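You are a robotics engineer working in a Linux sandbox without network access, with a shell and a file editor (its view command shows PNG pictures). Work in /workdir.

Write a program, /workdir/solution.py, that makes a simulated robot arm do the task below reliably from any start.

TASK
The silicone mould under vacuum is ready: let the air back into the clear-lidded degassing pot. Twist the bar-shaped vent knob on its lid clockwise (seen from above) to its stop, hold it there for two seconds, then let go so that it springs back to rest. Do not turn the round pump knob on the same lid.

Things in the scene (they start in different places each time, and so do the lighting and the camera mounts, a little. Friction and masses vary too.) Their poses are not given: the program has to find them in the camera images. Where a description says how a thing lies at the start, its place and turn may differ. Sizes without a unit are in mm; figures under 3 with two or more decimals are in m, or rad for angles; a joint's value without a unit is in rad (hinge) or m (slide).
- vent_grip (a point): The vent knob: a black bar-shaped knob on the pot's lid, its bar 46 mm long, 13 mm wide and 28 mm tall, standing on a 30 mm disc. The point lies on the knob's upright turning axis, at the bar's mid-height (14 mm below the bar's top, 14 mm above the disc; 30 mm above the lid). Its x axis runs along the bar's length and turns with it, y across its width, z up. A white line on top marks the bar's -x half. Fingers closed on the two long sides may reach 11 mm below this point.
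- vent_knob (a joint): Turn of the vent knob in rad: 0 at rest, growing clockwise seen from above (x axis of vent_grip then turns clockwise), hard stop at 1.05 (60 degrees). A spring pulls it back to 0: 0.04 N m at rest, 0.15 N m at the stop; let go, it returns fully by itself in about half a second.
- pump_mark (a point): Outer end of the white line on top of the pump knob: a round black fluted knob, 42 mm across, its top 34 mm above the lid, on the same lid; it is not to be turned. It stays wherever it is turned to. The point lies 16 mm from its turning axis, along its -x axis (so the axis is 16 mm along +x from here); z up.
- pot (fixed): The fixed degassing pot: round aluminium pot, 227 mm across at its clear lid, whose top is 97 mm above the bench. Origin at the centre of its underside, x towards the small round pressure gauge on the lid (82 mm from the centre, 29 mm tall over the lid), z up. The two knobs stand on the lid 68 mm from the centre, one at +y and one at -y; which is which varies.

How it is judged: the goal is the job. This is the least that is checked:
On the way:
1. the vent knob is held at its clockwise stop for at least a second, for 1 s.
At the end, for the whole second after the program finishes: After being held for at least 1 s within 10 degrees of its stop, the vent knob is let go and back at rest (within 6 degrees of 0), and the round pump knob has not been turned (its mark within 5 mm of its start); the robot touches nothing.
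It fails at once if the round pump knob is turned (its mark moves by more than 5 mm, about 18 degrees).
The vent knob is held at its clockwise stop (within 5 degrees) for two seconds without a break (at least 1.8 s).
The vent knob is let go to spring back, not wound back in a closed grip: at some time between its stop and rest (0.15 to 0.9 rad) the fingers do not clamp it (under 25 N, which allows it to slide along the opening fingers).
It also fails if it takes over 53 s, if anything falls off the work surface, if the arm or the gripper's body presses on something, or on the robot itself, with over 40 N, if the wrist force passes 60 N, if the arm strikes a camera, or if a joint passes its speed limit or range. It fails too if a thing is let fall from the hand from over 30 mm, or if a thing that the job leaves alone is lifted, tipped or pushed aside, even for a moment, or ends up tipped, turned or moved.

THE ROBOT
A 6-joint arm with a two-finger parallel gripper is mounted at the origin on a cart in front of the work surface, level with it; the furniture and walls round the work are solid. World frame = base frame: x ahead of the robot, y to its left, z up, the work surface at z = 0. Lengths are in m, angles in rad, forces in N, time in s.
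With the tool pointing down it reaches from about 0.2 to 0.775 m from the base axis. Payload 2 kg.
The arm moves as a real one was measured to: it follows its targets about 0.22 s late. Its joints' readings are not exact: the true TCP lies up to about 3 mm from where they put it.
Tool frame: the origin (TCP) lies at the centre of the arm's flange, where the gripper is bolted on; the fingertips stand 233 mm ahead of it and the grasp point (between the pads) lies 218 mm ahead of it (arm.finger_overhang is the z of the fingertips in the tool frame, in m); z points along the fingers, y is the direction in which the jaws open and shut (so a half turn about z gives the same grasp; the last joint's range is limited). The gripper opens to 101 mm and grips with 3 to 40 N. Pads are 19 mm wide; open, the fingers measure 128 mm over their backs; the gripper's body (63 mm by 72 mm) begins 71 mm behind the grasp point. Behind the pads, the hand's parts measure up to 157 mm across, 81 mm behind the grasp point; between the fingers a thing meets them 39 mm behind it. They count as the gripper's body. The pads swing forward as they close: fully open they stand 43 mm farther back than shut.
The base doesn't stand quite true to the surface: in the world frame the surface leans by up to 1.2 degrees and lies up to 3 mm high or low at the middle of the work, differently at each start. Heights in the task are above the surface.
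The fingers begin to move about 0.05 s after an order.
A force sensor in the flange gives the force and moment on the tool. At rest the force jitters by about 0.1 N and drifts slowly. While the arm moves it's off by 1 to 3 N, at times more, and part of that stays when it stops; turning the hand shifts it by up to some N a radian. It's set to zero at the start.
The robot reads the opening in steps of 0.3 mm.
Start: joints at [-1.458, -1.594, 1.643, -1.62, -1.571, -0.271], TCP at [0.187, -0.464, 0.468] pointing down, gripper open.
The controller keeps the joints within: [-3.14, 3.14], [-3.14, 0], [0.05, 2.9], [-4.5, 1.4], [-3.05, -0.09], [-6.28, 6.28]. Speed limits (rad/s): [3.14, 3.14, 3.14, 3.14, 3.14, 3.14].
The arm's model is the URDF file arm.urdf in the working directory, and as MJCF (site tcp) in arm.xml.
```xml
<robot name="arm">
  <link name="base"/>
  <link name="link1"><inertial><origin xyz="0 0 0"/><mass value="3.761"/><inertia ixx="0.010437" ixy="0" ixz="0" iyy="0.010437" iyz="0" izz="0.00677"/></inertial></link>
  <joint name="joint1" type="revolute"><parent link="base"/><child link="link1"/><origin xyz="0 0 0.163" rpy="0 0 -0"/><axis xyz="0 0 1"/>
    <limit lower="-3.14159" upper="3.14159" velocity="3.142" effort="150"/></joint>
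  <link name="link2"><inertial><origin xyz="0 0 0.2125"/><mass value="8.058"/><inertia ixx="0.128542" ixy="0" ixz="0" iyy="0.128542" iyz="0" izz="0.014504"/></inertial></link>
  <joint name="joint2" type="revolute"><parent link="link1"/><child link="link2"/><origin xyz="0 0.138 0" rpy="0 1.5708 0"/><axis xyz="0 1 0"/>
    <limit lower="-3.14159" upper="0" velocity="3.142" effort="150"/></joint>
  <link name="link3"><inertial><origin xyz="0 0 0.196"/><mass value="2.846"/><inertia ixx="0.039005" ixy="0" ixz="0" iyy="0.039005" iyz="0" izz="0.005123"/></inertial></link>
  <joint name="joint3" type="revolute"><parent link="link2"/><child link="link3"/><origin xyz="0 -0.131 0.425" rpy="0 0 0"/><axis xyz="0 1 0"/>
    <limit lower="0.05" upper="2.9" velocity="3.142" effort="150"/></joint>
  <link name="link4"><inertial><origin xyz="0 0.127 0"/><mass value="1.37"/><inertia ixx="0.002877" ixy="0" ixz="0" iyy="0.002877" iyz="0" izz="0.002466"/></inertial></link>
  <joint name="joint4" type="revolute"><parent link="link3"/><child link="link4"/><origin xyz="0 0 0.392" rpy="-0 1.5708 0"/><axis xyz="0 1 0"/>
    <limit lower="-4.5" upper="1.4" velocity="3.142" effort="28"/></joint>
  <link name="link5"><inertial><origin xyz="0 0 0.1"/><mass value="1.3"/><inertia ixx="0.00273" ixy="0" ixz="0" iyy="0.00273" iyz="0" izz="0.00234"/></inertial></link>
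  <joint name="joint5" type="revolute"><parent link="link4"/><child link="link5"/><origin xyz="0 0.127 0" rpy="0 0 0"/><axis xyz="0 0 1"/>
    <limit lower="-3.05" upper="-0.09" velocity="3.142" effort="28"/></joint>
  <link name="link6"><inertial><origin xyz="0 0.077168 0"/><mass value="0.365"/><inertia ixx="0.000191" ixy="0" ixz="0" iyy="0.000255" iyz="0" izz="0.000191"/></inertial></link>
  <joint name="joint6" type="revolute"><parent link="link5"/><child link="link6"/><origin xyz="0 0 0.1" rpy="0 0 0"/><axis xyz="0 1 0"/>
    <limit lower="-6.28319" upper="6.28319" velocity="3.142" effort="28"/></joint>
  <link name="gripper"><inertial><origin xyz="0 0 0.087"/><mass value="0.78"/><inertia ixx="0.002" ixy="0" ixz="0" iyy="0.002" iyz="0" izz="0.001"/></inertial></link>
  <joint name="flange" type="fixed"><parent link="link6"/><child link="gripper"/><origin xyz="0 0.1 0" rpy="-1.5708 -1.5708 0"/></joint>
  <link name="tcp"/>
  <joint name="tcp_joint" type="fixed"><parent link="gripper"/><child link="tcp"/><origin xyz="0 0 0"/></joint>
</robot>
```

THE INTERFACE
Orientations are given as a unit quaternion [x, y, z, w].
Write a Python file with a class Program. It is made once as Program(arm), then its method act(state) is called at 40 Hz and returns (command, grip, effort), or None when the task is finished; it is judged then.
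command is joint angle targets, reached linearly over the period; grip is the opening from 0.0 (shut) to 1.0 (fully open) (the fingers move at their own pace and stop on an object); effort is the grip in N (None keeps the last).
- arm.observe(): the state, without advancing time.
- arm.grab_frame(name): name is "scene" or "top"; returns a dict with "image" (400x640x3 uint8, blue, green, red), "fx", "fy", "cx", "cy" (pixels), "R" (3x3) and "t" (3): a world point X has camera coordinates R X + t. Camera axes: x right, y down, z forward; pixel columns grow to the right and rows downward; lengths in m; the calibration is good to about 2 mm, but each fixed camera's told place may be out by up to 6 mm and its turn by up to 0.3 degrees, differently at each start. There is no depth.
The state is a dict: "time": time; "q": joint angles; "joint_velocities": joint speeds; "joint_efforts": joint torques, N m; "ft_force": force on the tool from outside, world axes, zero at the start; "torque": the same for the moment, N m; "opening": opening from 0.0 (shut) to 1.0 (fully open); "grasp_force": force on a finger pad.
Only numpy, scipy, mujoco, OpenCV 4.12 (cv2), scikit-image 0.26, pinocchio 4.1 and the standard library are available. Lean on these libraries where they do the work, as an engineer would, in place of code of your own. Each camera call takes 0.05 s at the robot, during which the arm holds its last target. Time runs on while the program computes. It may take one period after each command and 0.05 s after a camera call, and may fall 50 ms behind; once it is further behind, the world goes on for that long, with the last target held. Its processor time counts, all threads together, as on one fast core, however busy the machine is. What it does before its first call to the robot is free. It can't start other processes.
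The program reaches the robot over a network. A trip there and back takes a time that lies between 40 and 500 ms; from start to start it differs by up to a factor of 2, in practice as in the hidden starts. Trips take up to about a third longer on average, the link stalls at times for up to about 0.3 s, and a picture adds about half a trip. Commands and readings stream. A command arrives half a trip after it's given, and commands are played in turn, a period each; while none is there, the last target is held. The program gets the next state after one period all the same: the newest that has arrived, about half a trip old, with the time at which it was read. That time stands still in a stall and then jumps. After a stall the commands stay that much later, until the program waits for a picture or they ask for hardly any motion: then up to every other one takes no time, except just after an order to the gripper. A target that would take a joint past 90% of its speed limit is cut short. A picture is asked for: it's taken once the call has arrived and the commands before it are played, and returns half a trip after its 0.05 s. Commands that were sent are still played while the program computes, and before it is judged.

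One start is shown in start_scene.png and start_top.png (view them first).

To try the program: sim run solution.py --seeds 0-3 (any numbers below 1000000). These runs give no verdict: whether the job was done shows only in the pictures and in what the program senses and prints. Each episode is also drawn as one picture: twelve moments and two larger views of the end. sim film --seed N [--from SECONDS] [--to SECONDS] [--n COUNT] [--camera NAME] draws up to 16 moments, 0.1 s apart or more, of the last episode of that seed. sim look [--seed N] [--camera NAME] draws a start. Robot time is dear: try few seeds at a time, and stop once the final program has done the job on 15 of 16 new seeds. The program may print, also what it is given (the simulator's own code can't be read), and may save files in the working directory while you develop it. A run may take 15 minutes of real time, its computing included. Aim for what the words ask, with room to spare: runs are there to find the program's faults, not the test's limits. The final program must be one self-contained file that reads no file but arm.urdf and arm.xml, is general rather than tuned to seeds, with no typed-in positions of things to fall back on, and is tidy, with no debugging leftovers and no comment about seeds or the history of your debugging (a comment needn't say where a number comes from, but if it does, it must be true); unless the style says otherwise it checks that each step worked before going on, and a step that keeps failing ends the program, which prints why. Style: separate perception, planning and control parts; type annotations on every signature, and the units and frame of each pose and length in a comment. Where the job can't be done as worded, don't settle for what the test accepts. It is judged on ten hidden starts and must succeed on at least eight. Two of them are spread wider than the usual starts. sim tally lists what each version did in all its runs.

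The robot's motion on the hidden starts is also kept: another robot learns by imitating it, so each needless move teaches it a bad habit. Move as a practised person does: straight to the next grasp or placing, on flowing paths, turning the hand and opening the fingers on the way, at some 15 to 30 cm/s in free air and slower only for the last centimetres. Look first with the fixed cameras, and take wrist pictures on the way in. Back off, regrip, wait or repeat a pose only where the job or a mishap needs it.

View /workdir/start_scene.png

View /workdir/start_top.png

```bash
cd /workdir; ls -la; cat arm.xml; sim --help; sim run --help; sim look --help; nproc
```

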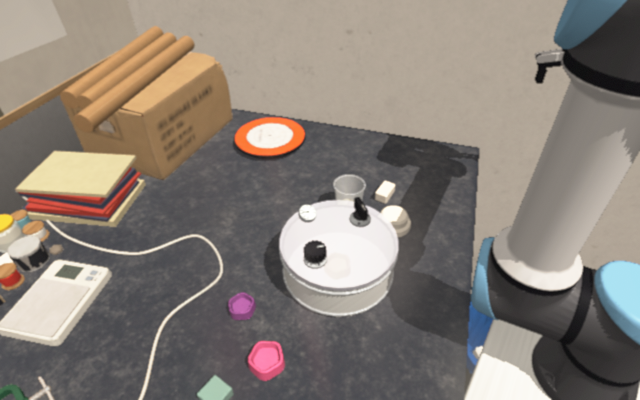

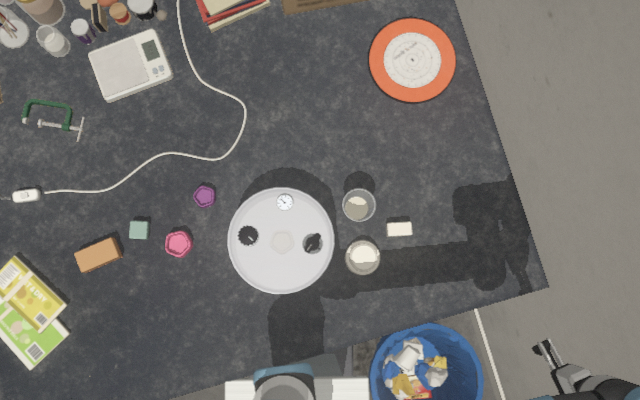

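```text
total 712
drwxr-xr-x  3 agent agent   4096 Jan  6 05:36 .
drwxr-xr-x 23 root  root    4096 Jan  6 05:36 ..
-rw-r--r--  1 agent agent   2849 Jan  1  1970 arm.urdf
-rw-r--r--  1 agent agent   1904 Jan  1  1970 arm.xml
drwxr-xr-x  2 agent agent   4096 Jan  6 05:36 pics
-rw-r--r--  1 agent agent 303125 Jan  1  1970 start_scene.png
-rw-r--r--  1 agent agent 398490 Jan  1  1970 start_top.png
<mujoco model="arm">
  <compiler angle="radian" eulerseq="XYZ"/>
  <worldbody>
    <body name="link1" pos="0 0 0.163" euler="0 0 -0">
      <joint name="joint1" axis="0 0 1" range="-3.14159 3.14159" armature="2.91"/>
      <inertial pos="0 0 0" mass="3.761" fullinertia="0.010437 0.010437 0.00677 0 0 0"/>
      <body name="link2" pos="0 0.138 0" euler="0 1.5708 0">
        <joint name="joint2" axis="0 1 0" range="-3.14159 0" armature="2.91"/>
        <inertial pos="0 0 0.2125" mass="8.058" fullinertia="0.128542 0.128542 0.014504 0 0 0"/>
        <body name="link3" pos="0 -0.131 0.425" euler="0 0 0">
          <joint name="joint3" axis="0 1 0" range="0.05 2.9" armature="2.58"/>
          <inertial pos="0 0 0.196" mass="2.846" fullinertia="0.039005 0.039005 0.005123 0 0 0"/>
          <body name="link4" pos="0 0 0.392" euler="-0 1.5708 0">
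            <joint name="joint4" axis="0 1 0" range="-4.5 1.4" armature="0.302"/>
            <inertial pos="0 0.127 0" mass="1.37" fullinertia="0.002877 0.002877 0.002466 0 0 0"/>
            <body name="link5" pos="0 0.127 0" euler="0 0 0">
              <joint name="joint5" axis="0 0 1" range="-3.05 -0.09" armature="0.297"/>
              <inertial pos="0 0 0.1" mass="1.3" fullinertia="0.00273 0.00273 0.00234 0 0 0"/>
              <body name="link6" pos="0 0 0.1" euler="0 0 0">
                <joint name="joint6" axis="0 1 0" range="-6.28319 6.28319" armature="0.292"/>
                <inertial pos="0 0.077168 0" mass="0.365" fullinertia="0.000191 0.000255 0.000191 0 0 0"/>
                <body name="gripper" pos="0 0.1 0" euler="-1.5708 -1.5708 0">
                  <inertial pos="0 0 0.087" mass="0.78" diaginertia="0.002 0.002 0.001"/>
                  <site name="tcp" pos="0 0 0"/>
                </body>
              </body>
            </body>
          </body>
        </body>
      </body>
    </body>
  </worldbody>
</mujoco>usage: sim [-h] {run,look,film,tally} ...

positional arguments:
  {run,look,film,tally}

options:
  -h, --help            show this help message and exit
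usage: sim run [-h] [--seeds SEEDS] [--film] program

positional arguments:
  program

options:
  -h, --help     show this help message and exit
  --seeds SEEDS
  --film
usage: sim look [-h] [--seed SEED] [--camera CAMERA]

options:
  -h, --help       show this help message and exit
  --seed SEED
  --camera CAMERA
4
```

```bash
cd /workdir; time sim look --seed 1; ls pics; mkdir -p dev/data; cat > dev/capture.py <<'E'
import numpy as np, pickle, time
class Program:
    def __init__(self, arm):
        self.arm=arm
    def act(self, s):
        d={'s':s}
        for n in ('top','scene'):
            d[n]=self.arm.grab_frame(n)
        d['top2']=self.arm.grab_frame('top')
        print(s, self.arm.observe()['time'], self.arm.finger_overhang, [a for a in dir(self.arm) if a[0]!='_'])
        for n in ('top','scene'): print({k:v for k,v in d[n].items() if k!='image'})
        pickle.dump(d,open('/workdir/dev/data/%d.pkl'%time.time_ns(),'wb'))
        return None
E
time sim run dev/capture.py --seeds 0-3; ls dev/data pics
```

```text
picture: /workdir/pics/look_1.png
look_1.png
seed 0: ran (2.44 s)
  peaks (forces smoothed over 0.04 s; joint_speed as a share of its limit): {'wrist_N': 0.02, 'joint_speed': 0.0}
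  printed:
    {'time': 0.0, 'q': array([-1.4583  , -1.5939  ,  1.6434  , -1.6203  , -1.5708  , -0.271308]), 'joint_velocities': array([ 3.25971453e-04, -2.67569490e-04, -1.12700449e-03, -4.70118575e-04,
           -7.54476256e-04,  8.89688976e-05]), 'joint_efforts': array([-1.85783401e-01, -2.11040829e+01, -2.25350854e+01, -2.41576285e+00,
           -3.83260426e-03,  2.47009217e-03]), 'ft_force': array([0., 0., 0.]), 'torque': array([-4.03193352e-05, -5.67305928e-04,  3.43169256e-04]), 'grasp_force': 0.0, 'opening': 0.998968253968254} 1.0417 0.2335 ['PlanningError', 'finger_overhang', 'grab_frame', 'observe']
    {'fx': 623.417543590497, 'fy': 623.417543590497, 'cx': 311.84210111576544, 'cy': 194.26552630402517, 'R': array([[ 0.00265165, -0.99995427, -0.00918872],
           [-0.99325608, -0.00156859, -0.11593059],
           [ 0.11591088,  0.00943416, -0.99321481]]), 't': array([-0.02734706,  0.54655835,  1.35671394])}
    {'fx': 418.37865891299646, 'fy': 418.37865891299646, 'cx': 325.0839709651413, 'cy': 194.27018775639405, 'R': array([[-0.86124959, -0.50760671, -0.02417795],
           [-0.32676518,  0.58960073, -0.73864437],
           [ 0.38919617, -0.62825665, -0.67366158]]), 't': array([0.40858077, 0.27433545, 0.69206689])}
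seed 1: ran (2.38 s)
  peaks (forces smoothed over 0.04 s; joint_speed as a share of its limit): {'wrist_N': 0.02, 'joint_speed': 0.0}
  printed:
    {'time': 0.0, 'q': array([-1.4583  , -1.5939  ,  1.6434  , -1.6203  , -1.5708  , -0.271296]), 'joint_velocities': array([-0.00016196,  0.00040809, -0.00122766, -0.00015322,  0.00111741,
            0.00058447]), 'joint_efforts': array([ 3.60867737e-01, -2.15400815e+01, -2.25019551e+01, -2.39685611e+00,
            3.32746790e-02,  5.73638657e-03]), 'ft_force': array([0., 0., 0.]), 'torque': array([0.0065754 , 0.00438335, 0.00247768]), 'grasp_force': 0.0, 'opening': 0.998968253968254} 0.975 0.2335 ['PlanningError', 'finger_overhang', 'grab_frame', 'observe']
    {'fx': 623.417543590497, 'fy': 623.417543590497, 'cx': 311.84210111576544, 'cy': 194.26552630402517, 'R': array([[-0.01914625, -0.99979684,  0.0063012 ],
           [-0.99697982,  0.01861712, -0.0753966 ],
           [ 0.07526397, -0.00772573, -0.99713372]]), 't': array([-0.03377086,  0.51356426,  1.37032097])}
    {'fx': 418.37865891299646, 'fy': 418.37865891299646, 'cx': 325.0839709651413, 'cy': 194.27018775639405, 'R': array([[-0.82938978, -0.55857494,  0.01032579],
           [-0.38363773,  0.55600694, -0.73734549],
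           [ 0.40612151, -0.61550818, -0.6754369 ]]), 't': array([0.44155086, 0.29409373, 0.68881412])}
seed 2: ran (2.3 s)
  peaks (forces smoothed over 0.04 s; joint_speed as a share of its limit): {'wrist_N': 0.02, 'joint_speed': 0.0}
  printed:
    {'time': 0.0, 'q': array([-1.4583  , -1.5939  ,  1.6434  , -1.6203  , -1.5708  , -0.271296]), 'joint_velocities': array([-0.00036796, -0.0004209 ,  0.00097752,  0.00045506,  0.00128618,
           -0.00084552]), 'joint_efforts': array([-3.11397353e-01, -2.10202351e+01, -2.25408103e+01, -2.41975853e+00,
           -1.03180279e-02, -4.50630393e-03]), 'ft_force': array([0., 0., 0.]), 'torque': array([-0.00010094,  0.00095526,  0.00072036]), 'grasp_force': 0.0, 'opening': 0.998968253968254} 0.9083 0.2335 ['PlanningError', 'finger_overhang', 'grab_frame', 'observe']
    {'fx': 623.417543590497, 'fy': 623.417543590497, 'cx': 311.84210111576544, 'cy': 194.26552630402517, 'R': array([[-0.02924628, -0.99937049, -0.02008173],
           [-0.99278118,  0.03137961, -0.11576204],
           [ 0.11631933,  0.01655115, -0.99307395]]), 't': array([-0.02218218,  0.53114146,  1.3793893 ])}
    {'fx': 418.37865891299646, 'fy': 418.37865891299646, 'cx': 325.0839709651413, 'cy': 194.27018775639405, 'R': array([[-0.83842464, -0.54494179, -0.00908707],
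           [-0.36441149,  0.57291047, -0.73415112],
           [ 0.4052757 , -0.61221895, -0.6789253 ]]), 't': array([0.4050596 , 0.28833372, 0.69039072])}
seed 3: ran (2.5 s)
  peaks (forces smoothed over 0.04 s; joint_speed as a share of its limit): {'wrist_N': 0.02, 'joint_speed': 0.0}
  printed:
    {'time': 0.0, 'q': array([-1.4583  , -1.5939  ,  1.6434  , -1.6203  , -1.5708  , -0.271296]), 'joint_velocities': array([-0.00042624,  0.00055623,  0.0002517 ,  0.00043808,  0.00015966,
           -0.00058132]), 'joint_efforts': array([-4.86515111e-01, -2.14436505e+01, -2.25127139e+01, -2.39524433e+00,
           -3.37416440e-02, -8.96537901e-04]), 'ft_force': array([0., 0., 0.]), 'torque': array([-0.00517645,  0.00081077,  0.00394614]), 'grasp_force': 0.0, 'opening': 0.998968253968254} 1.075 0.2335 ['PlanningError', 'finger_overhang', 'grab_frame', 'observe']
    {'fx': 623.417543590497, 'fy': 623.417543590497, 'cx': 311.84210111576544, 'cy': 194.26552630402517, 'R': array([[-0.01232951, -0.99987586, -0.00981063],
           [-0.99281258,  0.0134093 , -0.11892593],
           [ 0.11904272,  0.00827382, -0.99285466]]), 't': array([-0.03205925,  0.52538381,  1.36922276])}
    {'fx': 418.37865891299646, 'fy': 418.37865891299646, 'cx': 325.0839709651413, 'cy': 194.27018775639405, 'R': array([[-0.82797476, -0.56076019, -0.00241077],
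           [-0.37236359,  0.55300733, -0.74533768],
           [ 0.41928887, -0.6162231 , -0.66668278]]), 't': array([0.41470207, 0.29112212, 0.68786326])}
4 run
dev/data:
1799213835042888611.pkl
1799213835109192006.pkl
1799213835185100538.pkl
1799213835208677792.pkl

pics:
look_1.png

real	0m4.843s
user	0m0.008s
sys	0m0.020s

real	0m6.104s
user	0m0.029s
sys	0m0.000s
```

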